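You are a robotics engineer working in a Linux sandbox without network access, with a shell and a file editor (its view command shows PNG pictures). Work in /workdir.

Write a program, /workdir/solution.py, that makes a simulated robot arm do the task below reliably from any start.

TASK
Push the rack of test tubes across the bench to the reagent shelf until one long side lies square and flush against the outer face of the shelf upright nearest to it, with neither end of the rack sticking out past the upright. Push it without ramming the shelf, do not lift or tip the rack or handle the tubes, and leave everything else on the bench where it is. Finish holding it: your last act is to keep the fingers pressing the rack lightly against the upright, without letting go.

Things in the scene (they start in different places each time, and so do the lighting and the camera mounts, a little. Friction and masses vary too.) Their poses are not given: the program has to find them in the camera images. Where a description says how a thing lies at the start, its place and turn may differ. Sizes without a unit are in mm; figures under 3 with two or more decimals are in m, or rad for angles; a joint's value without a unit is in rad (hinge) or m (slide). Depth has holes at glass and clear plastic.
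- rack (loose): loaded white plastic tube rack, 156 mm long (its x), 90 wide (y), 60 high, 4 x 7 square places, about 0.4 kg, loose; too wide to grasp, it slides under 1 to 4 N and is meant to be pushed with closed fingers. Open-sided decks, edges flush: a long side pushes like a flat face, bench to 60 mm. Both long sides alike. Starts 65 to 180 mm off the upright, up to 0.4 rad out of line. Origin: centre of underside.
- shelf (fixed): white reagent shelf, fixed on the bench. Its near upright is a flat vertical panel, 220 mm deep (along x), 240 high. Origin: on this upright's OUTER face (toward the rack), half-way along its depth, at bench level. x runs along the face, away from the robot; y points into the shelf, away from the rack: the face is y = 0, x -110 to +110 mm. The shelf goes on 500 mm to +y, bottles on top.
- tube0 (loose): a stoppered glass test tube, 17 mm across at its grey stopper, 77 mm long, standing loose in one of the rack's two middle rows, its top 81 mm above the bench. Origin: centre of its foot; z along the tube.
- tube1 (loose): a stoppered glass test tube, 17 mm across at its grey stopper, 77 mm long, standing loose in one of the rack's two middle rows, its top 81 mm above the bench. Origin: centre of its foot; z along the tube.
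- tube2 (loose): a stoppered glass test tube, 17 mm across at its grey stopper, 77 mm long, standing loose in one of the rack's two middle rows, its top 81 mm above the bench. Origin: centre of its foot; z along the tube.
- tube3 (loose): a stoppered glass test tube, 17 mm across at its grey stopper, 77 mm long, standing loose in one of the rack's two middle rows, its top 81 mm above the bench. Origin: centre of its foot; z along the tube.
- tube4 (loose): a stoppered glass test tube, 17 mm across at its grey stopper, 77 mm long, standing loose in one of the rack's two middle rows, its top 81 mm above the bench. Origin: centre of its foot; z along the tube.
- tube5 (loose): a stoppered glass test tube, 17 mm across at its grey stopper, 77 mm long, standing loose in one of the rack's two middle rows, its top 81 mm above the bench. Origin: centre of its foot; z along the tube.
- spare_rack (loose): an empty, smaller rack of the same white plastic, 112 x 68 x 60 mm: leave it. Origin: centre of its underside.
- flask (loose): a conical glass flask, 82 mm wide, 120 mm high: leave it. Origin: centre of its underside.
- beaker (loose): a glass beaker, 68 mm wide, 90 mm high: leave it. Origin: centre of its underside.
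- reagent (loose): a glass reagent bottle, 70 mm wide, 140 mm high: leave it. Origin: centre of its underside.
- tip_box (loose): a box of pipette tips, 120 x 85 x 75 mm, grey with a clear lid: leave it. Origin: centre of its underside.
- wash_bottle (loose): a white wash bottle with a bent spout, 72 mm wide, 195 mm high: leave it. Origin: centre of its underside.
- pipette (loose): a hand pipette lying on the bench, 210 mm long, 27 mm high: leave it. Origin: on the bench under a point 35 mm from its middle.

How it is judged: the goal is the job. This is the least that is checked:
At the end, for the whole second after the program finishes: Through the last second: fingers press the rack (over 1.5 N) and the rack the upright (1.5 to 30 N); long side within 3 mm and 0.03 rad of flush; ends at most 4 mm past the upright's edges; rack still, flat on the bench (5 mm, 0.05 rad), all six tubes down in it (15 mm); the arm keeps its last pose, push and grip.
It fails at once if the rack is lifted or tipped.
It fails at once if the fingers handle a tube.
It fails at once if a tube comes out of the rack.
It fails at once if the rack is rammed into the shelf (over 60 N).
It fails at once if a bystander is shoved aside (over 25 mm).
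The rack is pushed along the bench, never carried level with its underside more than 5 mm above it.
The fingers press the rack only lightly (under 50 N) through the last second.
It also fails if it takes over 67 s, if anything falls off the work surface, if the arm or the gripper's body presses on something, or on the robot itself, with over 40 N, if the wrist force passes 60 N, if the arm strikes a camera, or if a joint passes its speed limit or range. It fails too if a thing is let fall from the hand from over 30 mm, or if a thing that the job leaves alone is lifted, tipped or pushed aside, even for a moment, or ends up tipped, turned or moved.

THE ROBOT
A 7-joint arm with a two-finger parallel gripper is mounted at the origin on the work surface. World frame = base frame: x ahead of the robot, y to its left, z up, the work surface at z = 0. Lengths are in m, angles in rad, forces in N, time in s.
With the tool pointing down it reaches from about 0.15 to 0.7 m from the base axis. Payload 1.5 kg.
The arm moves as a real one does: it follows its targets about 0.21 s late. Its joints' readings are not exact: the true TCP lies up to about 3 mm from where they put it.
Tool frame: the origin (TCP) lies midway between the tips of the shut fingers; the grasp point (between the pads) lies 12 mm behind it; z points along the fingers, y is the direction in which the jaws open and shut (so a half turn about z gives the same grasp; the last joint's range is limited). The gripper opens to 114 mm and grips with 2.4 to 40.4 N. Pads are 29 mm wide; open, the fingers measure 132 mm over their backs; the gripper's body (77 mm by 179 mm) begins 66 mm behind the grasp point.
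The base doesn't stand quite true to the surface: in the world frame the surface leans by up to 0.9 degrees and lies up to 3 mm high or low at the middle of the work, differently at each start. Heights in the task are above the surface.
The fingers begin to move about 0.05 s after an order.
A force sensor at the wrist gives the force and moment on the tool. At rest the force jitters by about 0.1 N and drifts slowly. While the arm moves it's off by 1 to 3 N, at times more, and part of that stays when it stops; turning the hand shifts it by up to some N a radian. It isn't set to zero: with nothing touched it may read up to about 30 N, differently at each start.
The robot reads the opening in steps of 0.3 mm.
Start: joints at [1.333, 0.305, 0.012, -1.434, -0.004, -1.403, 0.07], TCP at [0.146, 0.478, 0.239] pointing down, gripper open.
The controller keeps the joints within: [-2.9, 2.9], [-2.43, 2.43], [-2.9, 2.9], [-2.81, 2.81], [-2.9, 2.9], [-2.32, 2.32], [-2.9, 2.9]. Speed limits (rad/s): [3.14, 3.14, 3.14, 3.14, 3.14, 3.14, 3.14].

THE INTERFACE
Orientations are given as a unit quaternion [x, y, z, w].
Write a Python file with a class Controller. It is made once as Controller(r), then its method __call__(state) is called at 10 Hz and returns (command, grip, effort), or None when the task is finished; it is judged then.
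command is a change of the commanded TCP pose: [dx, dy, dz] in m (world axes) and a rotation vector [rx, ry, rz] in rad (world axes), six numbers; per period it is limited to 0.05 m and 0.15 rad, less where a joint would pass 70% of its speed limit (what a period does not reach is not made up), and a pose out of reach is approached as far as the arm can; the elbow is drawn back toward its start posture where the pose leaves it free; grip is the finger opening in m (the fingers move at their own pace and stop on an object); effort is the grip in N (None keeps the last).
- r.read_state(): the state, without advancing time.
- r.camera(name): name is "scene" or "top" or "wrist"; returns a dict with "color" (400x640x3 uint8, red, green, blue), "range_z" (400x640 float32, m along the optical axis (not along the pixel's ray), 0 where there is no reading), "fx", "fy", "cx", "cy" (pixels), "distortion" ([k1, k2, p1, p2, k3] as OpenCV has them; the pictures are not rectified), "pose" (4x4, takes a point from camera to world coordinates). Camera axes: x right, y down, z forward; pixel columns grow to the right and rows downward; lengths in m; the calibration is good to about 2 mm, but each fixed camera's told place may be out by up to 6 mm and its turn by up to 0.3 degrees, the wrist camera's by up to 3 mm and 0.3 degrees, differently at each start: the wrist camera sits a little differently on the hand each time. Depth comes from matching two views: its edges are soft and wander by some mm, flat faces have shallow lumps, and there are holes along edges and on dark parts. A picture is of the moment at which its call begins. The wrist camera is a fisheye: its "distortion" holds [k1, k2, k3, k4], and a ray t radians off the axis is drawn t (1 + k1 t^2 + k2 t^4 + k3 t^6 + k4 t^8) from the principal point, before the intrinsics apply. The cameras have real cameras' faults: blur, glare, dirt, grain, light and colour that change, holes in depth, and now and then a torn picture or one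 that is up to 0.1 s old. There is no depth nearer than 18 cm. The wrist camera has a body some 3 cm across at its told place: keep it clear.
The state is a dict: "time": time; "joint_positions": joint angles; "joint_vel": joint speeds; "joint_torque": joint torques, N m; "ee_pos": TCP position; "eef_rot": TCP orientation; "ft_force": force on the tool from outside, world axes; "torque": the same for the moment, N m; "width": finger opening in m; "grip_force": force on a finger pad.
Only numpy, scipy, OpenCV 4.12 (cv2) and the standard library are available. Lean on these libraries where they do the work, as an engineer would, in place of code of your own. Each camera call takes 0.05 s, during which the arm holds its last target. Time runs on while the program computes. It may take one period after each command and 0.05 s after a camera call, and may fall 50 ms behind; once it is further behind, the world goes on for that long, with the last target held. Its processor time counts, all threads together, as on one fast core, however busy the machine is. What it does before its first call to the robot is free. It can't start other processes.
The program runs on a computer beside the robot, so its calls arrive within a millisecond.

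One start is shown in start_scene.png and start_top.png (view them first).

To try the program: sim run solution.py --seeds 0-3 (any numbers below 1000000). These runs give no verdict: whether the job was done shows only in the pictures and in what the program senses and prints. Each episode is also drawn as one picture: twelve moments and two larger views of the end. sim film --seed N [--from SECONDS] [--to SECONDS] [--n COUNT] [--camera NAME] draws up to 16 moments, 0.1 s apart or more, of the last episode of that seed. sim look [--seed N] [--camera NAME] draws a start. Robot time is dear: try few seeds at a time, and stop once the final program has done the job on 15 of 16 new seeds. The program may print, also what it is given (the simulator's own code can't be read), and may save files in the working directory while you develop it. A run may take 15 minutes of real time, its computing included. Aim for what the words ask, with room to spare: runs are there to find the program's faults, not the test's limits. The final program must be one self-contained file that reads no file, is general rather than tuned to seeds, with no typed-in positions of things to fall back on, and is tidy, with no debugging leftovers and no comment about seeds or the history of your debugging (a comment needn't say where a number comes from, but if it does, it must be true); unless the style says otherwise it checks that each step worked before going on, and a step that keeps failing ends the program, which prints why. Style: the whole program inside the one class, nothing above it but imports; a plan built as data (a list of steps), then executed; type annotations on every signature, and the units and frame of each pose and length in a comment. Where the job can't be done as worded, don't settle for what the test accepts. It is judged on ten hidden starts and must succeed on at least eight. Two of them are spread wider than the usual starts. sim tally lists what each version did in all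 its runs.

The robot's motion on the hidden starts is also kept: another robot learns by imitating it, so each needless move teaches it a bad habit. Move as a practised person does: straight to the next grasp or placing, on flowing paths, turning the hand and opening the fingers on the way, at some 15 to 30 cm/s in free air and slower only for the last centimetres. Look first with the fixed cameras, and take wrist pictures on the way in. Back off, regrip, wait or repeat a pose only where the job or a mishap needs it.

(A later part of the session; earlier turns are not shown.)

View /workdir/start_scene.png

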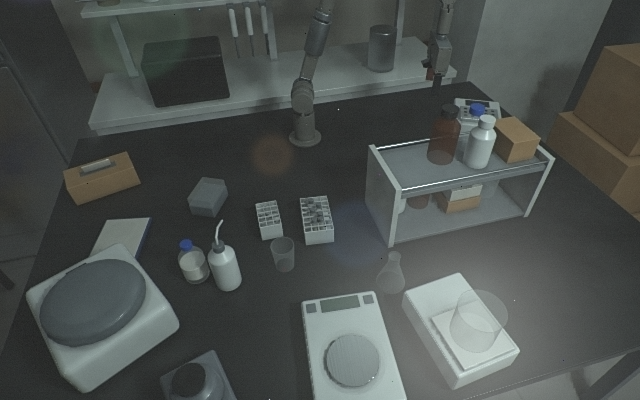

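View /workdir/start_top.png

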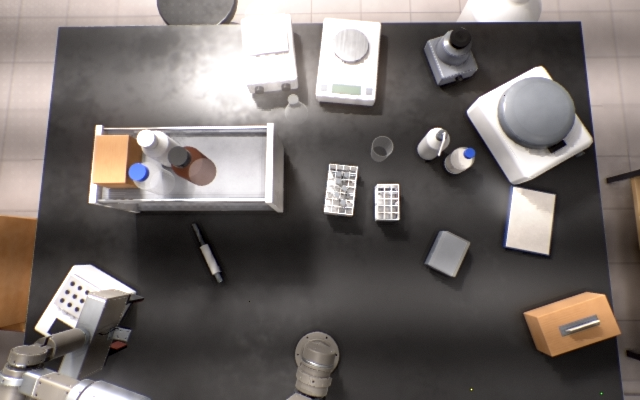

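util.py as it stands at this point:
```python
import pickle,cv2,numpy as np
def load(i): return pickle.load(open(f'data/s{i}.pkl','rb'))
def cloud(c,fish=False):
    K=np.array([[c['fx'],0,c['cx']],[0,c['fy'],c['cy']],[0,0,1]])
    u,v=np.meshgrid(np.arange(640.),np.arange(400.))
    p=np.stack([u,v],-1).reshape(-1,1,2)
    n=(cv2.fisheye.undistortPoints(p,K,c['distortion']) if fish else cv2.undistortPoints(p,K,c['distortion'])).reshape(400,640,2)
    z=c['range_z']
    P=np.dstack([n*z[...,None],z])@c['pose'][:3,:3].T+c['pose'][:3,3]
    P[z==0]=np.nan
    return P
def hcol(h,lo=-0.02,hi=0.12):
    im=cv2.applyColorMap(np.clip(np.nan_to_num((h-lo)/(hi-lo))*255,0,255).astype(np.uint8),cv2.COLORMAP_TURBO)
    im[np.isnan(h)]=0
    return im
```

```bash
cd /workdir; cat > solution.py <<'E'
from typing import Any, Callable, Iterator, NamedTuple, Optional

import cv2
import numpy as np
from scipy import ndimage, optimize
from scipy.spatial.transform import Rotation, Slerp


class Controller:
    """Pushes the tube rack flush against the shelf upright in one steered stroke and holds it there.

    The fixed cameras find the rack, the upright and whatever is in the way. A model of sliding
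    chooses where to touch the rack, the wrist camera follows it while the shut fingers steer it,
    and the wrist force sets the final press.

    Units are m, rad, N and s throughout. Frames:
      world: the robot's base frame. A "height" is measured up from the bench, not from z = 0.
      shelf: origin mid-way along the foot of the upright's face, x along the face, y into the shelf.
      rack:  origin at the centre of its underside, x along its length, y toward the upright.
      tool:  origin at the TCP, z along the fingers, y along the jaws, x toward the wrist camera.
    A "pose" is [x, y, yaw] on the bench. A "slider" is [x, y, yaw, contact]: the rack's pose in the
    shelf frame and the rack-frame x at which the fingers touch its rear side.
    """

    class Failure(Exception):
        """A step did not do what it was meant to."""

    class Step(NamedTuple):
        name: str
        act: Callable[[], Iterator[None]]  # moves the target and yields once a period
        check: Callable[[], None]          # raises Failure unless the step worked
        resume: str                        # the step to go back to if it did not

    # Things: m, each in its own frame.
    HALF_LENGTH, HALF_WIDTH, RACK_HEIGHT, TUBE_TOP = 0.078, 0.045, 0.060, 0.081
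    HALF_FACE, SHELF_LENGTH, SHELF_HEIGHT = 0.110, 0.500, 0.240
    BEAKER_RADIUS, BEAKER_HEIGHT = 0.034, 0.090

    # Hand: m, tool frame. It is represented by points on the fingers, the body and the camera.
    FINGER_FRONT = 0.012  # from the TCP to the edge that pushes
    HAND = np.array(
        [[x, y, z] for x in (-0.0145, 0.0145) for y, z in ((-0.009, 0), (0.009, 0), (-0.014, -0.045), (0.014, -0.045))]
        + [[x, y, -0.078] for x in (-0.0385, 0.0385) for y in np.linspace(-0.09, 0.09, 7)]
        + [[-0.0385, y, z] for y in np.linspace(-0.09, 0.09, 7) for z in (-0.12, -0.16)]
        + [[0.096, -0.025, -0.15]])

    # Postures: [lean of the hand away from the shelf (rad), height of the TCP (m)]. The first keeps
    # the push low and the camera off the upright; the others are for starting in a tight gap.
    POSTURES = np.array([[0.21, 0.020], [0.12, 0.026], [0.05, 0.032]])
    STANDOFFS = (0.022, 0.015, 0.010)  # m between fingers and rack on coming down, preferred first

    # Sliding model.
    GYRATION = 0.060       # m, mean lever of the bench's friction about the rack's centre
    FINGER_FRICTION = 0.5  # fingers on rack
    TURN_LENGTH = 0.025    # m of travel in which a heading error is taken out
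    HEADINGS = np.linspace(-0.5, 0.5, 21)    # rad, shelf frame: headings the rack may be steered on
    CONTACTS = np.linspace(-0.05, 0.05, 21)  # m, rack frame: where the fingers may be set down

    # Motion.
    PERIOD, SHUTTER, LAG = 0.1, 0.05, 0.21                 # s
    AIR_SPEED, PUSH_SPEED, LANDING_SPEED = 0.28, 0.07, 0.025  # m/s
    ACCELERATION = 0.5                                     # m/s^2
    LANDING_GAP = 0.006  # m from the upright at which steering gives way to squaring
    PRESS = 8.0          # N on top of the force it takes to slide the rack
    STIFFNESS = 1200.0   # N/m of the arm at the TCP
    GRIP = 20.0          # N

    CELL, MAP_CELLS = 0.005, (112, 112, 46)  # the clearance map: m a cell; cells along x, y, height
    TRIES, TIME_LIMIT = 3, 60.0              # attempts at a step; s

    def __init__(self, r: Any) -> None:
        self.robot = r
        self.state: dict = {}
        self.rays: dict = {}
        self.target: Optional[np.ndarray] = None  # commanded TCP position, m, world
        self.turn = Rotation.identity()           # commanded TCP orientation, world
        self.trail: list = []                     # past targets: [time, x, y], world
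        self.plan = [
            self.Step("survey", self.survey, self.check_stroke, "survey"),
            self.Step("reach", self.reach, self.check_behind, "survey"),
            self.Step("steer", self.steer, self.check_landing, "survey"),
            self.Step("square", self.square, self.check_square, "survey"),
            self.Step("press", self.press, self.check_held, "press"),
        ]
        self.program = self.execute(self.plan)

    def __call__(self, state: dict) -> Optional[tuple]:
        self.state = state
        if self.target is None:
            self.target, self.turn = np.array(state["ee_pos"]), Rotation.from_quat(state["eef_rot"])
            self.trail.append([state["time"], *self.target[:2]])
        position, turn = self.target.copy(), self.turn
        try:
            next(self.program)
        except StopIteration:
            return None
        now = self.robot.read_state()["time"]
        self.trail += [[now, *position[:2]], [now + self.PERIOD, *self.target[:2]]]
        return np.r_[self.target - position, (self.turn * turn.inv()).as_rotvec()], 0.0, self.GRIP

    def execute(self, plan: list) -> Iterator[None]:
        """Runs the steps in order, checking each; gives up on one that keeps failing."""
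        names = [step.name for step in plan]
        failures = dict.fromkeys(names, 0)
        index = 0
        while index < len(plan):
            step = plan[index]
            try:
                yield from step.act()
                step.check()
                index += 1
            except self.Failure as why:
                failures[step.name] += 1
                print(f"{step.name} failed: {why}")
                if failures[step.name] >= self.TRIES or self.state["time"] > self.TIME_LIMIT:
                    print(f"Stopped: the step '{step.name}' keeps failing.")
                    return
                index = names.index(step.resume)
        x, _, yaw = self.slider[:3]
        print(f"Holding the rack with {self.push_force():.1f} N: {1e3 * x:+.0f} mm off centre, "
              f"{yaw:+.3f} rad off square, gap {1e3 * self.gap(self.slider):+.1f} mm.")

    def require(self, condition: Any, why: str) -> None:
        if not condition:
            raise self.Failure(why)

    # ------------------------------------------------------------------ steps

    def survey(self) -> Iterator[None]:
        """Finds rack, upright and obstacles with the fixed cameras, and chooses the stroke."""
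        top, scene = self.look("top", 3), self.look("scene", 2)
        self.bench = top["bench"]               # bench z = bench . [x, y, 1], m, world
        self.rack = self.find_rack(top)         # pose, world
        self.shelf, scene_shift = self.find_shelf(top, scene)  # pose, world
        self.rack[2] = self.shelf[2] + self.fold(self.rack[2] - self.shelf[2])
        self.map_obstacles([(top, np.zeros(2)), (scene, scene_shift)])
        self.choose_stroke()
        yield from ()

    def check_stroke(self) -> None:
        self.require(self.stroke_room > -0.005, "there is no room for the hand behind the rack")

    def reach(self) -> Iterator[None]:
        """One arc round the shelf and down behind the rack, corrected by wrist pictures on the way."""
        path = self.choose_path()
        along = np.r_[0, np.cumsum(np.linalg.norm(np.diff(path, axis=0), axis=1))]
        swing = Slerp([0, 1], Rotation.concatenate([self.turn, self.hand_turn(self.rack[2], self.posture[0])]))
        planned, surveyed, sightings = self.start_point(), self.rack.copy(), []
        done, speed, correction = 0.0, 0.0, np.zeros(3)
        while along[-1] - done > 0.015:
            left, dt = along[-1] - done, self.PERIOD
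            if left < 0.2 and len(sightings) < 5:
                dt += self.SHUTTER
                seen = self.fit_rack(view := self.look("wrist"), self.rack, 0.03)
                if seen is not None:
                    sightings.append(np.r_[seen - surveyed, self.bench_z(seen, view["bench"]) - self.bench_z(seen, planned_bench)]
                                     if sightings else np.r_[seen - surveyed, self.bench_z(seen, view["bench"]) - self.bench_z(seen, planned_bench := self.bench.copy())])
                    error = np.median(sightings[-3:], axis=0)
                    self.shift_survey(surveyed[:2] + error[:2] - self.rack[:2])
                    self.rack[2] = surveyed[2] + error[2]
                    self.bench = planned_bench + [0, 0, error[3]]
            speed = min(self.AIR_SPEED, speed + self.ACCELERATION * dt, 0.03 + 1.5 * left)
            done += speed * dt
            correction += 0.6 * (self.start_point() - planned - correction)
            self.target = np.array([np.interp(done, along, axis) for axis in path.T]) + correction
            self.turn = swing(self.ease(done / (0.8 * along[-1])))
            self.free_force = np.array(self.state["ft_force"])  # N, world: the reading with nothing touched
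            yield
        self.sighted = bool(sightings)

    def check_behind(self) -> None:
        self.require(self.sighted, "the wrist camera did not see the rack")
        self.require(self.state["width"] < 0.003, "the fingers did not shut")

    def steer(self) -> Iterator[None]:
        """Pushes the rack up to the upright, choosing its heading afresh from every wrist picture."""
        dt, speed, forces = self.PERIOD + self.SHUTTER, 0.0, []
        self.slider, self.unseen = np.r_[self.relative(self.rack, self.shelf), self.contact], 0
        self.finger_was, self.heading, start_gap = self.finger(), None, self.gap(self.slider)
        while True:
            ahead, loose = self.track()
            gap = self.gap(ahead)
            if gap < self.LANDING_GAP:
                break
            forces.append(self.push_force())
            self.require(forces[-1] < 15, "the rack is blocked")
            self.require(abs(ahead[3]) < self.HALF_LENGTH - 0.012, "the fingers slid to the end of the rack")
            cost, _ = self.rate(np.tile(ahead, (len(self.HEADINGS), 1)), self.HEADINGS)
            if self.heading is not None:
                cost = cost + ((self.HEADINGS - self.heading) / 0.3) ** 2
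            self.heading = self.HEADINGS[np.argmin(cost)]
            speed = min(self.PUSH_SPEED, speed + 0.15 * dt, self.LANDING_SPEED + 1.5 * (gap - self.LANDING_GAP))
            free = min(max(loose, 0.0), speed * dt)
            move = self.steering(ahead, self.heading)
            move = move / np.linalg.norm(move) * (speed * dt - free)
            yaw = self.slide(ahead, move)[2]
            move += [np.clip(self.contact - ahead[3], -0.3 * free, 0.3 * free), free]
            eased = self.ease(min((start_gap - gap) / 0.06, 1) if gap > 0.02 else 1)
            self.drive(self.spin(move, ahead[2]), yaw, self.posture + eased * (self.POSTURES[0] - self.posture))
            yield
        self.slide_force = float(np.clip(np.median(forces[-5:]), 0, 4)) if forces else 2.0

    def check_landing(self) -> None:
        off = self.flush(self.slider)[0]
        self.require(abs(off) < self.HALF_FACE - self.HALF_LENGTH, f"the rack would land {1e3 * off:+.0f} mm off centre")

    def square(self) -> Iterator[None]:
        """Swings the rack about its leading corner until its side meets the upright."""
        dt = self.PERIOD + self.SHUTTER
        ahead = self.ahead
        for _ in range(40):
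            move = self.touch_point(self.flush(ahead)) - self.touch_point(ahead)
            length = np.linalg.norm(move)
            if length < 0.002 or self.push_force() > self.slide_force + self.PRESS:
                return
            share = min(1.0, min(self.PUSH_SPEED, self.LANDING_SPEED + length) * dt / length)
            self.drive(share * move, (1 - share) * ahead[2], self.POSTURES[0])
            yield
            ahead, _ = self.track()
        raise self.Failure("the rack does not come square")

    def check_square(self) -> None:
        self.require(abs(self.ahead[2]) < 0.15, "the rack is jammed at an angle")

    def press(self) -> Iterator[None]:
        """Leans on the rack until the force is light and steady."""
        steady = 0
        for _ in range(60):
            error = self.slide_force + self.PRESS - self.push_force()
            steady = steady + 1 if abs(error) < 2.0 else 0
            if steady >= 3:
                self.track()
                return
            advance = 0.0 if steady else np.clip(0.25 * error / self.STIFFNESS, -0.002, 0.002)
            self.drive(np.array([0.0, advance]), None, self.POSTURES[0])
            yield
        raise self.Failure("the force does not settle")

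    def check_held(self) -> None:
        x, _, yaw = self.slider[:3]
        self.require(self.unseen == 0, "the wrist camera does not see the rack")
        self.require(abs(yaw) < 0.03 and self.gap(self.slider) < 0.01, f"the rack is not flush ({yaw:+.3f} rad)")
        self.require(abs(x) < self.HALF_FACE - self.HALF_LENGTH, f"the rack sticks out ({1e3 * x:+.0f} mm off centre)")

    # ------------------------------------------------------------------ hand

    def hand_turn(self, yaw: float, lean: float) -> Rotation:
        """Tool orientation (world) for pushing a rack of this yaw (world), camera toward the shelf."""
        return Rotation.from_euler("ZXZ", [yaw, np.pi + lean, -np.pi / 2])

    def hand_points(self, lean: float) -> np.ndarray:
        """Points of the hand about its TCP, m, in the axes of the rack that it pushes."""
        return self.hand_turn(0.0, lean).apply(self.HAND)

    def start_point(self) -> np.ndarray:
        """Where the TCP comes down behind the rack, m, world."""
        xy = self.place(np.array([self.contact, -self.HALF_WIDTH - self.FINGER_FRONT - self.standoff]), self.rack)
        return np.r_[xy, self.bench_z(xy, self.bench) + self.posture[1]]

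    def finger(self) -> np.ndarray:
        """The middle of the fingers' pushing edge: [x, y], m, shelf frame."""
        state = self.robot.read_state()
        edge = state["ee_pos"] + Rotation.from_quat(state["eef_rot"]).apply([self.FINGER_FRONT, 0, 0])
        return self.spin(edge[:2] - self.shelf[:2], -self.shelf[2])

    def push_force(self) -> float:
        """The force with which the fingers push toward the upright, N."""
        return float(-self.spin((self.state["ft_force"] - self.free_force)[:2], -self.shelf[2])[1])

    def drive(self, move: np.ndarray, yaw: Optional[float], posture: np.ndarray) -> None:
        """Moves the target by [x, y] (m, shelf frame) and eases it toward a yaw (shelf frame) and posture."""
        xy = self.target[:2] + self.spin(move, self.shelf[2])
        z = self.target[2] + 0.6 * (self.bench_z(xy, self.bench) + posture[1] - self.target[2])
        self.target = np.r_[xy, z]
        if yaw is not None:
            swing = (self.hand_turn(self.shelf[2] + yaw, posture[0]) * self.turn.inv()).as_rotvec()
            self.turn = Rotation.from_rotvec(swing * min(1.0, 0.1 / (np.linalg.norm(swing) + 1e-9))) * self.turn

    def track(self) -> tuple:
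        """Updates the slider from a wrist picture, or from the model if the picture is no good.

        Returns the slider as it will be once the arm has caught up with its target, and the
        distance (m) that will then be left between the fingers and the rack.
        """
        now, finger = self.robot.read_state()["time"], self.finger()
        guess, _ = self.follow(self.slider, self.finger_was, finger)
        seen = self.fit_rack(self.look("wrist"), np.r_[self.place(guess[:2], self.shelf), guess[2] + self.shelf[2]], 0.015)
        self.unseen = self.unseen + 1 if seen is None else 0
        self.require(self.unseen < 6, "the wrist camera lost the rack")
        self.slider = guess if seen is None else np.r_[self.relative(seen, self.shelf), 0.0]
        self.slider[3] = self.spin(finger - self.slider[:2], -self.slider[2])[0]
        self.finger_was = finger
        trail = np.array(self.trail[-12:])
        reached = [np.interp(now - self.LAG, trail[:, 0], axis) for axis in trail[:, 1:].T]
        self.ahead, loose = self.follow(self.slider, finger, finger + self.spin(self.target[:2] - reached, -self.shelf[2]))
        return self.ahead, loose

    # ------------------------------------------------------------------ sliding model (sliders may be stacked)

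    def slide(self, slider: np.ndarray, move: np.ndarray) -> np.ndarray:
        """The slider after the touching fingers move a little by [x, y] (m, rack frame)."""
        lever, depth, c2 = slider[..., 3], self.HALF_WIDTH, self.GYRATION ** 2
        a, b, c = 1 + depth ** 2 / c2, depth * lever / c2, 1 + lever ** 2 / c2
        side, forward = c * move[..., 0] - b * move[..., 1], a * move[..., 1] - b * move[..., 0]
        slope = np.clip(side / np.maximum(forward, 1e-9), -self.FINGER_FRICTION, self.FINGER_FRICTION)
        travel = np.maximum(move[..., 1], 0) / (b * slope + c)
        shift = self.spin(np.stack([slope * travel, travel], -1), slider[..., 2])
        turn, slip = travel * (lever + depth * slope) / c2, move[..., 0] - travel * (a * slope + b)
        return slider + np.stack([shift[..., 0], shift[..., 1], turn, slip], -1)

    def follow(self, slider: np.ndarray, start: np.ndarray, end: np.ndarray) -> tuple:
        """The slider after the fingers go from start to end (m, shelf frame), and their distance (m) from it."""
        start, end = self.spin(np.array([start, end]) - slider[:2], -slider[2])
        loose = max(-self.HALF_WIDTH - start[1] - 0.004, 0.0)  # nearer than can be told from touching counts as touching
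        share = np.clip(1 - loose / max(end[1] - start[1], 1e-9), 0, 1)
        touch = end - share * (end - start)
        return self.slide(np.r_[slider[:3], touch[0]], end - touch), loose - (end[1] - start[1])

    def steering(self, slider: np.ndarray, heading: Any) -> np.ndarray:
        """The fingers' move [x, y] (rack frame) per unit of travel that turns the rack to a heading (shelf frame)."""
        lever, depth, c2 = slider[..., 3], self.HALF_WIDTH, self.GYRATION ** 2
        slope = np.clip(((heading - slider[..., 2]) / self.TURN_LENGTH * c2 - lever) / depth, -0.6, 0.6)
        rate = (lever + depth * slope) / c2
        return np.stack([slope + rate * depth, 1 + rate * lever], -1)

    def gap(self, slider: np.ndarray) -> np.ndarray:
        """From the rack's leading corner to the upright, m."""
        return -slider[..., 1] - self.HALF_LENGTH * abs(np.sin(slider[..., 2])) - self.HALF_WIDTH * np.cos(slider[..., 2])

    def flush(self, slider: np.ndarray) -> np.ndarray:
        """The slider once the rack has swung flush about its leading corner."""
        yaw, result = slider[..., 2], slider.copy()
        result[..., 0] += np.sign(yaw) * self.HALF_LENGTH * (np.cos(yaw) - 1) - self.HALF_WIDTH * np.sin(yaw)
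        result[..., 1], result[..., 2] = -self.HALF_WIDTH, 0.0
        return result

    def touch_point(self, slider: np.ndarray) -> np.ndarray:
        """Where the fingers touch the rack: [x, y], m, shelf frame."""
        return self.place(np.array([slider[3], -self.HALF_WIDTH]), slider)

    # ------------------------------------------------------------------ planning

    def rate(self, sliders: np.ndarray, headings: np.ndarray) -> tuple:
        """Plays out strokes, each from a slider on a heading. Returns their costs and how far off centre (m) they end."""
        course = [sliders]
        for _ in range(60):
            step = np.clip(self.gap(course[-1]) - self.LANDING_GAP / 2, 0, 0.005)
            if step.max() < 0.0005:
                break
            course.append(self.slide(course[-1], step[:, None] * self.steering(course[-1], headings)))
        landed, end = course[-1], self.flush(course[-1])
        course = np.array(course[2::3] + [landed, end])  # moment, stroke, slider
        poses = np.concatenate([self.place(course[..., :2], self.shelf), course[..., 2:3] + self.shelf[2]], -1)[:, :, None]
        rim = np.array([[x, y] for x in (-1, 1) for y in (-1, -0.5, 0, 0.5, 1)]) * [self.HALF_LENGTH, self.HALF_WIDTH]
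        hand = self.hand_points(self.POSTURES[0, 0])
        hand = hand[abs(hand[:, 0]) > 0.08] + [0, -self.HALF_WIDTH - self.FINGER_FRONT, self.POSTURES[0, 1]]
        hand_xy = hand[:, :2] + course[..., 3, None, None] * [1, 0]
        room = np.minimum(self.room(self.place(rim, poses), 0.01).min(-1), self.room(self.place(hand_xy, poses), hand[:, 2]).min(-1))
        cost = ((end[:, 0] / 0.008) ** 2 + (landed[:, 2] / 0.25) ** 2 + (abs(course[..., 3]).max(0) / 0.035) ** 4
                + (np.maximum(landed[:, 3] * np.sign(landed[:, 2]), 0) * landed[:, 2] / 0.01) ** 2
                + 0.3 * ((np.maximum(0.015 - room, 0) / 0.005) ** 2).sum(0))
        return cost, end[:, 0]

    def choose_stroke(self) -> None:
        """Chooses where and how to set the fingers down, weighing the stroke against the room for the hand."""
        contacts, headings = (grid.ravel() for grid in np.meshgrid(self.CONTACTS, self.HEADINGS, indexing="ij"))
        sliders = np.c_[np.tile(self.relative(self.rack, self.shelf), (len(contacts), 1)), contacts]
        strokes = self.rate(sliders, headings)[0].reshape(len(self.CONTACTS), -1).min(1) + (self.CONTACTS / 0.03) ** 2
        options = []
        for rank, posture in enumerate(self.POSTURES):
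            for closeness, standoff in enumerate(self.STANDOFFS):
                hand = self.hand_points(posture[0]) + [0, -self.HALF_WIDTH - self.FINGER_FRONT - standoff, posture[1]]
                points = self.place(hand[:, :2] + self.CONTACTS[:, None, None] * [1, 0], self.rack)
                room = self.room(points, hand[:, 2]).min(1)
                cost = strokes + (np.maximum(0.02 - room, 0) / 0.004) ** 2 + rank + closeness ** 2
                best = np.argmin(cost)
                options.append((cost[best], self.CONTACTS[best], standoff, posture, room[best]))
        _, self.contact, self.standoff, self.posture, self.stroke_room = min(options, key=lambda option: option[0])

    def choose_path(self) -> np.ndarray:
        """The least bowed arc (TCP points, m, world) that clears the shelf and comes down behind the rack."""
        start, goal = self.target, self.start_point()
        u = np.linspace(0, 1, 60)[:, None]
        weights = np.hstack([(1 - u) ** 4, 4 * u * (1 - u) ** 3, 6 * u ** 2 * (1 - u) ** 2, 4 * u ** 3 * (1 - u), u ** 4])
        swing = Slerp([0, 1], Rotation.concatenate([self.turn, self.hand_turn(self.rack[2], self.posture[0])]))
        outward = np.r_[self.spin(np.array([-1.0, 0.0]), self.shelf[2]), 0]
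        options = []
        for bow in (0.0, 0.05, 0.1, 0.15, 0.2):
            for drop in (0.14, 0.2, 0.26):
                above = goal + [0, 0, drop]
                path = weights @ [start, (start + above) / 2 + bow * outward, above, goal + [0, 0, 0.6 * drop], goal]
                along = np.r_[0, np.cumsum(np.linalg.norm(np.diff(path, axis=0), axis=1))]
                hand = path[:, None] + self.HAND @ swing(self.ease(along / (0.8 * along[-1]))).as_matrix().swapaxes(1, 2)
                height = hand[..., 2] - self.bench_z(goal, self.bench)
                shelf = self.outside(hand[..., :2], self.shelf, [0, self.SHELF_LENGTH / 2], [self.HALF_FACE, self.SHELF_LENGTH / 2])
                rack = np.hypot(self.outside(hand[..., :2], self.rack, [0, 0], [self.HALF_LENGTH, self.HALF_WIDTH]),
                                np.maximum(height - self.TUBE_TOP, 0))
                room = np.minimum(rack, self.room(hand[..., :2], height)).min(1)
                wanted = np.minimum(0.04, room[-1] + 0.1 * (along[-1] - along))
                short = max((wanted - room).max(), 0) + max(min(0.05, shelf[0].min()) - shelf.min(), 0)
                options.append((along[-1] + 20 * short, path))
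        return min(options, key=lambda option: option[0])[1]

    def room(self, xy: np.ndarray, height: Any) -> np.ndarray:
        """Distance (m, negative inside) to the nearest bystander from points xy (m, world) at a height."""
        cells = (xy - self.map_corner) / self.CELL
        index = [cells[..., 0], cells[..., 1], np.broadcast_to(height / self.CELL, cells.shape[:-1])]
        return ndimage.map_coordinates(self.distance, index, order=1, cval=1.0)

    def shift_survey(self, shift: np.ndarray) -> None:
        """Moves all that the fixed cameras found by [x, y] (m, world), to agree with the wrist camera."""
        self.rack[:2] += shift
        self.shelf[:2] += shift
        self.map_corner += shift

    # ------------------------------------------------------------------ seeing

    def look(self, name: str, count: int = 1) -> dict:
        """A camera's picture with its depth merged over several shots.

        Adds "points" ([x, y, height] for each pixel, m, world; NaN without depth), "bench" (the
        bench plane as this camera sees it) and "eye" (the camera's own [x, y, height]).
        """
        shots = [self.robot.camera(name) for _ in range(count)]
        view = dict(shots[0], fisheye=name == "wrist")
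        if count > 1:
            depths = np.sort([shot["range_z"] for shot in shots], axis=0)
            middle = np.minimum(count - 1 - ((depths > 0).sum(0) - 1) // 2, count - 1)
            view["range_z"] = np.take_along_axis(depths, middle[None], 0)[0]
        depth, pose = view["range_z"], view["pose"]
        if name not in self.rays:
            matrix = np.array([[view["fx"], 0, view["cx"]], [0, view["fy"], view["cy"]], [0, 0, 1]])
            rows, columns = np.indices((depth.shape[0] // 4, depth.shape[1] // 4)) * 4 + 1.5
            undistort = cv2.fisheye.undistortPoints if view["fisheye"] else cv2.undistortPoints
            rays = undistort(np.stack([columns, rows], -1).reshape(-1, 1, 2), matrix, np.asarray(view["distortion"]))
            rays = np.dstack([rays.reshape(*rows.shape, 2), np.ones(rows.shape)]).astype(np.float32)
            self.rays[name] = cv2.resize(rays, depth.shape[::-1])
        points = cv2.transform(self.rays[name] * np.where(depth > 0, depth, np.nan)[..., None], pose[:3])
        low = points[::6, ::6].reshape(-1, 3).astype(float)
        low = low[(abs(low[:, 2]) < 0.04) & (np.linalg.norm(low[:, :2], axis=1) < 0.9)]
        bench = np.array([0, 0, np.median(low[:, 2]) if len(low) else 0])
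        for band in (0.012, 0.006, 0.003):
            flat = low[abs(low[:, 2] - self.bench_z(low, bench)) < band]
            if len(flat) > 200:
                bench = np.linalg.lstsq(np.c_[flat[:, :2], np.ones(len(flat))], flat[:, 2], rcond=None)[0]
        points[..., 2] -= self.bench_z(points, bench.astype(np.float32))
        return dict(view, points=points, bench=bench, eye=pose[:3, 3] - [0, 0, self.bench_z(pose[:3, 3], bench)])

    def sample(self, view: dict, image: np.ndarray, xy: np.ndarray, height: Any) -> tuple:
        """The image's values (0 outside it) where points xy (m, world) at a height appear, and their depths (m)."""
        z = height + self.bench_z(xy, view["bench"])
        inverse = np.linalg.inv(view["pose"]).astype(np.float32)
        x, y, depth = (row[0] * xy[..., 0] + row[1] * xy[..., 1] + row[3] + row[2] * z for row in inverse[:3])
        x, y, k = x / depth, y / depth, [float(value) for value in view["distortion"]]
        r2 = x * x + y * y + 1e-12
        if view["fisheye"]:
            angle = np.arctan(np.sqrt(r2))
            scale = angle * np.polyval([*k[::-1], 1], angle ** 2) / np.sqrt(r2)
        else:  # the tangential terms stay under half a pixel
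            scale = 1 + r2 * (k[0] + r2 * (k[1] + r2 * k[4]))
        pixels = [(a * scale * view["f" + axis] + view["c" + axis]).astype(np.float32).reshape(len(z), -1) for a, axis in ((x, "x"), (y, "y"))]
        return cv2.remap(image, *pixels, cv2.INTER_NEAREST).reshape(depth.shape), depth

    def find_rack(self, top: dict) -> np.ndarray:
        """The pose (world) of the blob that is most like the loaded rack in size and height."""
        points, eye = top["points"], top["eye"]
        raised = cv2.morphologyEx((points[..., 2] > 0.012).astype(np.uint8), cv2.MORPH_CLOSE, np.ones((5, 5)))
        _, labels, stats, _ = cv2.connectedComponentsWithStats(cv2.morphologyEx(raised, cv2.MORPH_OPEN, np.ones((3, 3))))
        options = []
        for label in np.flatnonzero((stats[:, 4] > 400) & (stats[:, 4] < 5000)):
            blob = points[(labels == label) & (points[..., 2] > 0.012)]
            deck = eye[:2] + (blob[:, :2] - eye[:2]) * (eye[2] - self.RACK_HEIGHT) / (eye[2] - blob[:, 2:])
            centre, size, angle = cv2.minAreaRect(deck.astype(np.float32))
            misfit = (abs(max(size) - 2 * self.HALF_LENGTH - 0.012) + abs(min(size) - 2 * self.HALF_WIDTH - 0.012)
                      + abs(np.percentile(blob[:, 2], 98) - self.TUBE_TOP))  # soft edges add some 12 mm
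            options.append((misfit, np.r_[centre, np.radians(angle + 90 * (size[0] < size[1]))]))
        for misfit, guess in sorted(options, key=lambda option: option[0]):
            pose = self.fit_rack(top, guess, 0.025) if misfit < 0.06 else None
            if pose is not None:
                return pose
        raise self.Failure("the rack is not to be seen")

    def outline(self, pose: np.ndarray, eye: np.ndarray) -> tuple:
        """The rack's silhouette cast on the bench from the eye: corners, sides and outward normals (m, world)."""
        foot = self.place(np.array([[-1, -1], [1, -1], [1, 1], [-1, 1]]) * [self.HALF_LENGTH, self.HALF_WIDTH], pose)
        corners = np.vstack([foot, eye[:2] + (foot - eye[:2]) * eye[2] / (eye[2] - self.RACK_HEIGHT)])
        corners = corners[cv2.convexHull(corners.astype(np.float32), returnPoints=False).ravel()]
        sides = np.roll(corners, -1, axis=0) - corners
        return corners, sides, sides[:, ::-1] * [1, -1] / np.linalg.norm(sides, axis=1, keepdims=True)

    def fit_rack(self, view: dict, guess: np.ndarray, search: float) -> Optional[np.ndarray]:
        """The rack's pose (world), from its silhouette within a search distance (m) of a guess; None if unsure.

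        The silhouette is whatever is not bare bench, so it also holds where the rack is too near for depth.
        """
        eye = view["eye"]
        pixel = eye[2] / view["fx"]  # m on the bench
        bare = cv2.medianBlur((view["points"][..., 2] < 0.004 + 2.5 * pixel).astype(np.uint8), 5)
        tolerance = 0.0012 + pixel

        def residuals(fit: np.ndarray, edge: np.ndarray) -> np.ndarray:
            corners, _, normals = self.outline(fit[:3], eye)
            beyond = (edge @ normals.T - (corners * normals).sum(1)).max(1)
            return np.r_[beyond - fit[3], 2 * (fit[3] - pixel)]

        fit = np.r_[guess, pixel]  # the pose, and how much the soft edge fattens the silhouette
        for reach in (search, search / 2, 4 * tolerance):
            corners, sides, normals = self.outline(fit[:3], eye)
            counts = (np.linalg.norm(sides, axis=1) / 0.005).astype(int)
            side = np.repeat(np.arange(len(sides)), counts)
            share = np.concatenate([(np.arange(count) + 0.5) / max(count, 1) for count in counts])
            offsets = np.linspace(reach, -reach, 61) + fit[3]
            lines = (corners[side] + share[:, None] * sides[side])[:, None] + offsets[:, None] * normals[side, None]
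            values, _ = self.sample(view, bare, lines, 0.0)
            first = np.argmin(values, axis=1)
            found = first > 2
            edge = lines[found, first[found]]
            if len(edge) < 30:
                return None
            fit = optimize.least_squares(residuals, fit, args=(edge,), loss="cauchy", f_scale=max(tolerance, reach / 8),
                                         x_scale=[1, 1, 10, 1], max_nfev=8).x
        good = abs(residuals(fit, edge)[:-1]) < 1.5 * tolerance
        endwise = abs(self.spin(normals[side[found]], -fit[2])[:, 0]) > 0.7
        sure = good.mean() > 0.6 and (good & endwise).sum() >= 10 and (good & ~endwise).sum() >= 15 and abs(fit[3] - pixel) < 2 * tolerance
        return fit[:3] if sure else None

    def find_shelf(self, top: dict, scene: dict) -> tuple:
        """The shelf's pose (world) as the top camera has it, and the scene camera's offset from that ([x, y], m)."""
        points = top["points"].reshape(-1, 3)
        level = points[abs(points[:, 2] - self.SHELF_HEIGHT + 0.015) < 0.03, :2]
        plan, edges, _ = np.histogram2d(*level.T, bins=400, range=[[-1, 1], [-1, 1]])
        _, labels, stats, _ = cv2.connectedComponentsWithStats(cv2.morphologyEx((plan > 0).astype(np.uint8), cv2.MORPH_OPEN, np.ones((3, 3))))
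        options = []
        for label in 1 + np.flatnonzero(stats[1:, 4] > 600):
            box = cv2.boxPoints(cv2.minAreaRect((edges[np.argwhere(labels == label)] + 0.0025).astype(np.float32))).astype(float)
            for a, b in zip(box, np.roll(box, 1, axis=0)):
                inward = box.mean(0) - (a + b) / 2
                pose = np.r_[(a + b) / 2, np.arctan2(-inward[0], inward[1])]
                if abs(np.linalg.norm(a - b) - 2 * self.HALF_FACE) < 0.025:
                    options.append((np.linalg.norm(pose[:2] - self.rack[:2]), pose))
        for _, outline in sorted(options, key=lambda option: option[0]):
            above, aside = self.fit_face(top, outline), self.fit_face(scene, outline)
            if above is not None:
                aside = above if aside is None else aside
                return np.r_[above[:2], np.mean([outline[2], above[2], aside[2]])], aside[:2] - above[:2]
        raise self.Failure("the shelf's upright is not to be seen")

    def fit_face(self, view: dict, guess: np.ndarray) -> Optional[np.ndarray]:
        """The shelf's pose (world) from the points on the upright's face near a guess; None if there is no such face."""
        points = view["points"].reshape(-1, 3)
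        points, pose = points[(points[:, 2] > 0.03) & (points[:, 2] < self.SHELF_HEIGHT - 0.04), :2], guess
        for band in (0.03, 0.012, 0.006, 0.006):
            x, y = self.spin(points - pose[:2], -pose[2]).T
            face = (abs(x) < self.HALF_FACE + 0.03) & (abs(y) < band)
            inner = face & (abs(x) < self.HALF_FACE - 0.02)
            if inner.sum() < 100:
                return None
            slope, offset = np.polyfit(x[inner], y[inner], 1)
            near, far = np.percentile(x[face], [2, 98])
            pose = np.r_[self.place(np.array([(near + far) / 2, offset]), pose), pose[2] + np.arctan(slope)]
        return pose if abs(far - near - 2 * self.HALF_FACE) < 0.035 else None

    def map_obstacles(self, views: list) -> None:
        """Builds the map of distances to the bystanders from (view, offset [x, y] in m) pairs.

        Glass gives no depth, so a place counts as taken unless some camera has seen through it.
        """
        self.map_corner = self.rack[:2] - self.CELL * np.array(self.MAP_CELLS[:2]) / 2  # m, world
        xy = (self.map_corner + self.CELL * np.moveaxis(np.indices(self.MAP_CELLS[:2]), 0, -1)).astype(np.float32)
        heights = self.CELL * np.arange(self.MAP_CELLS[2], dtype=np.float32)
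        taken, glass = np.tile(heights > 0.012, (*xy.shape[:2], 1)), True
        for view, offset in views:
            measured, depth = self.sample(view, cv2.medianBlur(view["range_z"], 5), (xy + offset.astype(np.float32))[:, :, None], heights)
            taken &= measured < depth + 0.004
            glass &= measured == 0
        # Two views cannot tell a flat top from a roof, so the beaker, the one wide glass, is cut to its height.
        rim = ndimage.binary_fill_holes(glass[..., round(0.8 * self.BEAKER_HEIGHT / self.CELL)])
        axis = ndimage.distance_transform_edt(rim) * self.CELL > 0.8 * self.BEAKER_RADIUS
        if axis.any():
            beaker = ndimage.distance_transform_edt(~axis) * self.CELL < 1.5 * self.BEAKER_RADIUS
            taken &= ~(glass & beaker[..., None] & (heights > self.BEAKER_HEIGHT))
        top = ndimage.grey_opening((taken * heights).max(2), 2)
        top[self.outside(xy, self.rack, [0, 0], [self.HALF_LENGTH, self.HALF_WIDTH]) < 0.012] = 0
        top[self.outside(xy, self.shelf, [0, self.SHELF_LENGTH / 2], [self.HALF_FACE, self.SHELF_LENGTH / 2]) < 0.025] = 0
        solid = heights < top[..., None]
        self.top = top
        self.distance = self.CELL * np.where(solid, 0.5 - ndimage.distance_transform_cdt(solid), ndimage.distance_transform_edt(~solid) - 0.5)

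    # ------------------------------------------------------------------ plane geometry

    @staticmethod
    def spin(xy: np.ndarray, angle: Any) -> np.ndarray:
        """Vectors [x, y] turned by an angle (rad)."""
        cos, sin = np.cos(angle), np.sin(angle)
        return np.stack([cos * xy[..., 0] - sin * xy[..., 1], sin * xy[..., 0] + cos * xy[..., 1]], -1)

    def place(self, xy: np.ndarray, pose: np.ndarray) -> np.ndarray:
        """Points (m) of a pose's own frame, in the frame that the pose is given in."""
        return pose[..., :2] + self.spin(xy, pose[..., 2])

    def relative(self, pose: np.ndarray, frame: np.ndarray) -> np.ndarray:
        """A pose (world) in the frame of another (world)."""
        return np.r_[self.spin(pose[:2] - frame[:2], -frame[2]), pose[2] - frame[2]]

    def outside(self, xy: np.ndarray, pose: np.ndarray, centre: list, half: list) -> np.ndarray:
        """Distance (m) of points (world) from a rectangle given by centre and half sides (m) in a pose's frame."""
        return np.linalg.norm(np.maximum(abs(self.spin(xy - pose[:2], -pose[2]) - centre) - half, 0), axis=-1)

    @staticmethod
    def bench_z(points: np.ndarray, bench: np.ndarray) -> np.ndarray:
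        """The bench's z (m, world) under points (m, world)."""
        return bench[0] * points[..., 0] + bench[1] * points[..., 1] + bench[2]

    @staticmethod
    def fold(angle: float) -> float:
        """The same direction of the rack within a quarter turn of zero: its two long sides are alike."""
        return (angle + np.pi / 2) % np.pi - np.pi / 2

    @staticmethod
    def ease(share: Any) -> np.ndarray:
        """Rises smoothly from 0 to 1 as its argument does."""
        share = np.clip(share, 0, 1)
        return share * share * (3 - 2 * share)
E
cat > off.py <<'E'
import sys,time
from util import *
from solution import Controller
from scipy.spatial.transform import Rotation as R
np.set_printoptions(precision=3,suppress=True,linewidth=200)
class Fake:
    def __init__(s,d): s.d=d; s.k=0
    def camera(s,n): s.k+=1; return s.d[n][s.k%3]
    def read_state(s): return s.d['state']
def make(i):
    d=load(i); c=Controller(Fake(d)); c.state=d['state']; c.target=d['state']['ee_pos'].copy(); c.turn=R.from_quat(d['state']['eef_rot']); return c
if __name__=='__main__':
    ims=[]
    for i in range(40):
        c=make(i); t=time.process_time()
        try: list(c.survey())
        except c.Failure as e: print(i,e); continue
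        t1=time.process_time(); p=c.choose_path(); t2=time.process_time()
        sl=np.r_[c.relative(c.rack,c.shelf),c.contact]; cost,end=c.rate(np.tile(sl,(21,1)),c.HEADINGS); k=cost.argmin()
        print(i,sl,'so',c.standoff,c.posture,'room %.3f head %.2f end %.3f cost %.1f len %.2f t %.2f %.2f'%(c.stroke_room,c.HEADINGS[k],end[k],cost[k],np.linalg.norm(np.diff(p,axis=0),axis=1).sum(),t1-t,t2-t1))
        if i in (0,3,7,9,10,19,20,21,26,27,31,35):
            im=cv2.resize(hcol(c.top[::-1,::-1],0,.2),None,fx=4,fy=4,interpolation=cv2.INTER_NEAREST)
            px=lambda xy:np.round(448-((xy-c.map_corner)/c.CELL+.5)[...,::-1]*4).astype(np.int32)
            cv2.polylines(im,[px(c.place(np.array([[-1,-1],[1,-1],[1,1],[-1,1]])*[.078,.045],c.rack))],True,(255,255,255))
            cv2.polylines(im,[px(c.place(np.array([[-.11,0],[.11,0]]),c.shelf)),px(p[:,:2])],False,(255,255,255))
            for q in px((c.hand_turn(c.rack[2],c.posture[0]).apply(c.HAND)+c.start_point())[:,:2]): cv2.circle(im,tuple(map(int,q)),2,(255,0,255),-1)
            cv2.putText(im,str(i),(5,25),0,.8,(255,255,255)); ims.append(im)
    cv2.imwrite('pics/a.png',np.vstack([np.hstack(ims[i:i+4]) for i in (0,4,8)]))
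    print(c.hand_turn(0,.2).as_matrix())
E
OMP_NUM_THREADS=1 python3 off.py
```

View /workdir/pics/a.png

```text
0 [ 0.041 -0.147  0.188  0.01 ] so 0.022 [0.21 0.02] room 0.118 head 0.05 end 0.001 cost 0.1 len 0.82 t 0.29 0.02
1 [-0.021 -0.187 -0.09  -0.005] so 0.022 [0.21 0.02] room 0.055 head 0.05 end -0.002 cost 0.1 len 0.70 t 0.26 0.01
2 [ 0.016 -0.161 -0.372  0.02 ] so 0.022 [0.21 0.02] room 0.125 head 0.00 end 0.001 cost 0.2 len 0.69 t 0.25 0.01
3 [ 0.04  -0.221 -0.319  0.01 ] so 0.01 [0.05  0.032] room 0.014 head 0.20 end 0.003 cost 0.9 len 0.81 t 0.22 0.01
4 [ 0.012 -0.192 -0.269  0.01 ] so 0.022 [0.21 0.02] room 0.070 head 0.05 end -0.000 cost 0.1 len 0.72 t 0.23 0.01
5 [-0.05  -0.187 -0.369 -0.005] so 0.022 [0.21 0.02] room 0.078 head -0.10 end 0.004 cost 0.4 len 0.69 t 0.24 0.01
6 [ 0.061 -0.17  -0.147  0.025] so 0.022 [0.21 0.02] room 0.036 head 0.05 end 0.008 cost 4.0 len 0.78 t 0.24 0.01
7 [-0.021 -0.15   0.256 -0.02 ] so 0.022 [0.21 0.02] room 0.038 head -0.05 end 0.000 cost 0.2 len 0.81 t 0.21 0.01
8 [ 0.046 -0.191 -0.099  0.015] so 0.022 [0.21 0.02] room 0.028 head 0.10 end 0.002 cost 0.3 len 0.77 t 0.21 0.01
9 [ 0.028 -0.146  0.324  0.   ] so 0.015 [0.12  0.026] room 0.018 head 0.00 end -0.001 cost 0.0 len 0.83 t 0.19 0.01
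10 [ 0.008 -0.211  0.299 -0.01 ] so 0.015 [0.05  0.032] room 0.012 head 0.10 end 0.002 cost 4.6 len 0.79 t 0.23 0.01
11 [-0.04  -0.143 -0.306 -0.005] so 0.022 [0.21 0.02] room 0.142 head -0.05 end -0.001 cost 0.1 len 0.54 t 0.18 0.01
12 [-0.016 -0.204 -0.311  0.   ] so 0.022 [0.21 0.02] room 0.122 head 0.05 end 0.001 cost 0.1 len 0.69 t 0.19 0.01
13 [-0.053 -0.143 -0.398 -0.01 ] so 0.022 [0.21 0.02] room 0.118 head 0.05 end 0.004 cost 0.2 len 0.67 t 0.18 0.01
14 [ 0.021 -0.178  0.147  0.005] so 0.022 [0.21 0.02] room 0.078 head -0.05 end -0.000 cost 0.0 len 0.71 t 0.18 0.01
15 [ 0.012 -0.209 -0.114  0.005] so 0.022 [0.21 0.02] room 0.088 head 0.05 end 0.001 cost 0.1 len 0.77 t 0.20 0.01
16 [ 0.014 -0.223  0.286  0.   ] so 0.022 [0.21 0.02] room 0.097 head -0.05 end 0.001 cost 0.1 len 0.76 t 0.20 0.01
17 [-0.027 -0.188  0.102 -0.01 ] so 0.022 [0.21 0.02] room 0.083 head -0.10 end -0.000 cost 0.2 len 0.74 t 0.20 0.01
18 [ 0.06  -0.175  0.057  0.02 ] so 0.022 [0.21 0.02] room 0.126 head 0.00 end 0.003 cost 0.2 len 0.70 t 0.20 0.01
19 [-0.018 -0.164  0.041 -0.01 ] so 0.022 [0.21 0.02] room 0.035 head 0.05 end -0.000 cost 0.0 len 0.77 t 0.19 0.01
20 [-0.005 -0.218  0.4    0.   ] so 0.01 [0.05  0.032] room 0.005 head -0.30 end -0.004 cost 2.2 len 0.87 t 0.21 0.01
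21 [ 0.02  -0.14  -0.308  0.02 ] so 0.022 [0.21 0.02] room 0.027 head 0.20 end 0.006 cost 3.0 len 0.67 t 0.21 0.01
22 [-0.001 -0.14   0.27  -0.035] so 0.022 [0.21 0.02] room 0.013 head 0.25 end 0.016 cost 5.4 len 0.74 t 0.17 0.01
23 [ 0.025 -0.152 -0.235  0.03 ] so 0.022 [0.21 0.02] room 0.025 head -0.15 end 0.003 cost 12.1 len 0.77 t 0.17 0.01
24 [ 0.01  -0.175 -0.319  0.015] so 0.022 [0.21 0.02] room 0.101 head 0.00 end -0.001 cost 0.1 len 0.68 t 0.18 0.01
25 [-0.054 -0.208  0.246 -0.02 ] so 0.022 [0.21 0.02] room 0.101 head -0.05 end -0.004 cost 0.4 len 0.69 t 0.19 0.01
26 [ 0.036 -0.177 -0.261  0.02 ] so 0.022 [0.21 0.02] room 0.024 head 0.05 end 0.002 cost 0.2 len 0.78 t 0.19 0.01
27 [ 0.057 -0.156 -0.225  0.04 ] so 0.022 [0.05  0.032] room 0.007 head 0.00 end 0.003 cost 10.4 len 0.75 t 0.22 0.01
28 [-0.049 -0.196  0.355 -0.025] so 0.022 [0.21 0.02] room 0.080 head -0.05 end -0.001 cost 0.4 len 0.70 t 0.21 0.01
29 [-0.044 -0.178  0.146 -0.01 ] so 0.022 [0.21 0.02] room 0.017 head -0.45 end -0.004 cost 8.7 len 0.78 t 0.21 0.01
30 [ 0.042 -0.149 -0.283  0.03 ] so 0.022 [0.21 0.02] room 0.106 head 0.10 end 0.006 cost 1.4 len 0.66 t 0.17 0.01
31 [ 0.026 -0.225 -0.263  0.005] so 0.022 [0.05  0.032] room -0.003 head 0.20 end 0.000 cost 1.6 len 0.85 t 0.20 0.01
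32 [ 0.025 -0.142  0.125  0.005] so 0.022 [0.21 0.02] room 0.023 head 0.00 end 0.001 cost 0.0 len 0.77 t 0.19 0.01
33 [ 0.011 -0.195  0.039  0.   ] so 0.022 [0.21 0.02] room 0.043 head 0.05 end 0.003 cost 0.2 len 0.80 t 0.19 0.01
34 [-0.    -0.156  0.304 -0.01 ] so 0.022 [0.21 0.02] room 0.093 head -0.05 end -0.002 cost 0.1 len 0.70 t 0.19 0.01
35 [-0.047 -0.225  0.339 -0.02 ] so 0.022 [0.21 0.02] room 0.048 head 0.00 end -0.000 cost 0.1 len 0.83 t 0.22 0.01
36 [ 0.028 -0.18   0.312  0.   ] so 0.022 [0.21 0.02] room 0.131 head 0.00 end 0.002 cost 0.1 len 0.79 t 0.20 0.01
37 [-0.016 -0.187 -0.347  0.005] so 0.022 [0.21 0.02] room 0.079 head 0.00 end -0.002 cost 0.1 len 0.77 t 0.19 0.01
38 [ 0.059 -0.22   0.02   0.015] so 0.022 [0.21 0.02] room 0.065 head 0.00 end -0.000 cost 0.0 len 0.83 t 0.23 0.01
39 [ 0.017 -0.156 -0.211  0.015] so 0.022 [0.21 0.02] room 0.116 head 0.05 end 0.001 cost 0.1 len 0.66 t 0.19 0.01
[[ 0.     1.     0.   ]
 [ 0.98  -0.     0.199]
 [ 0.199 -0.    -0.98 ]]
```

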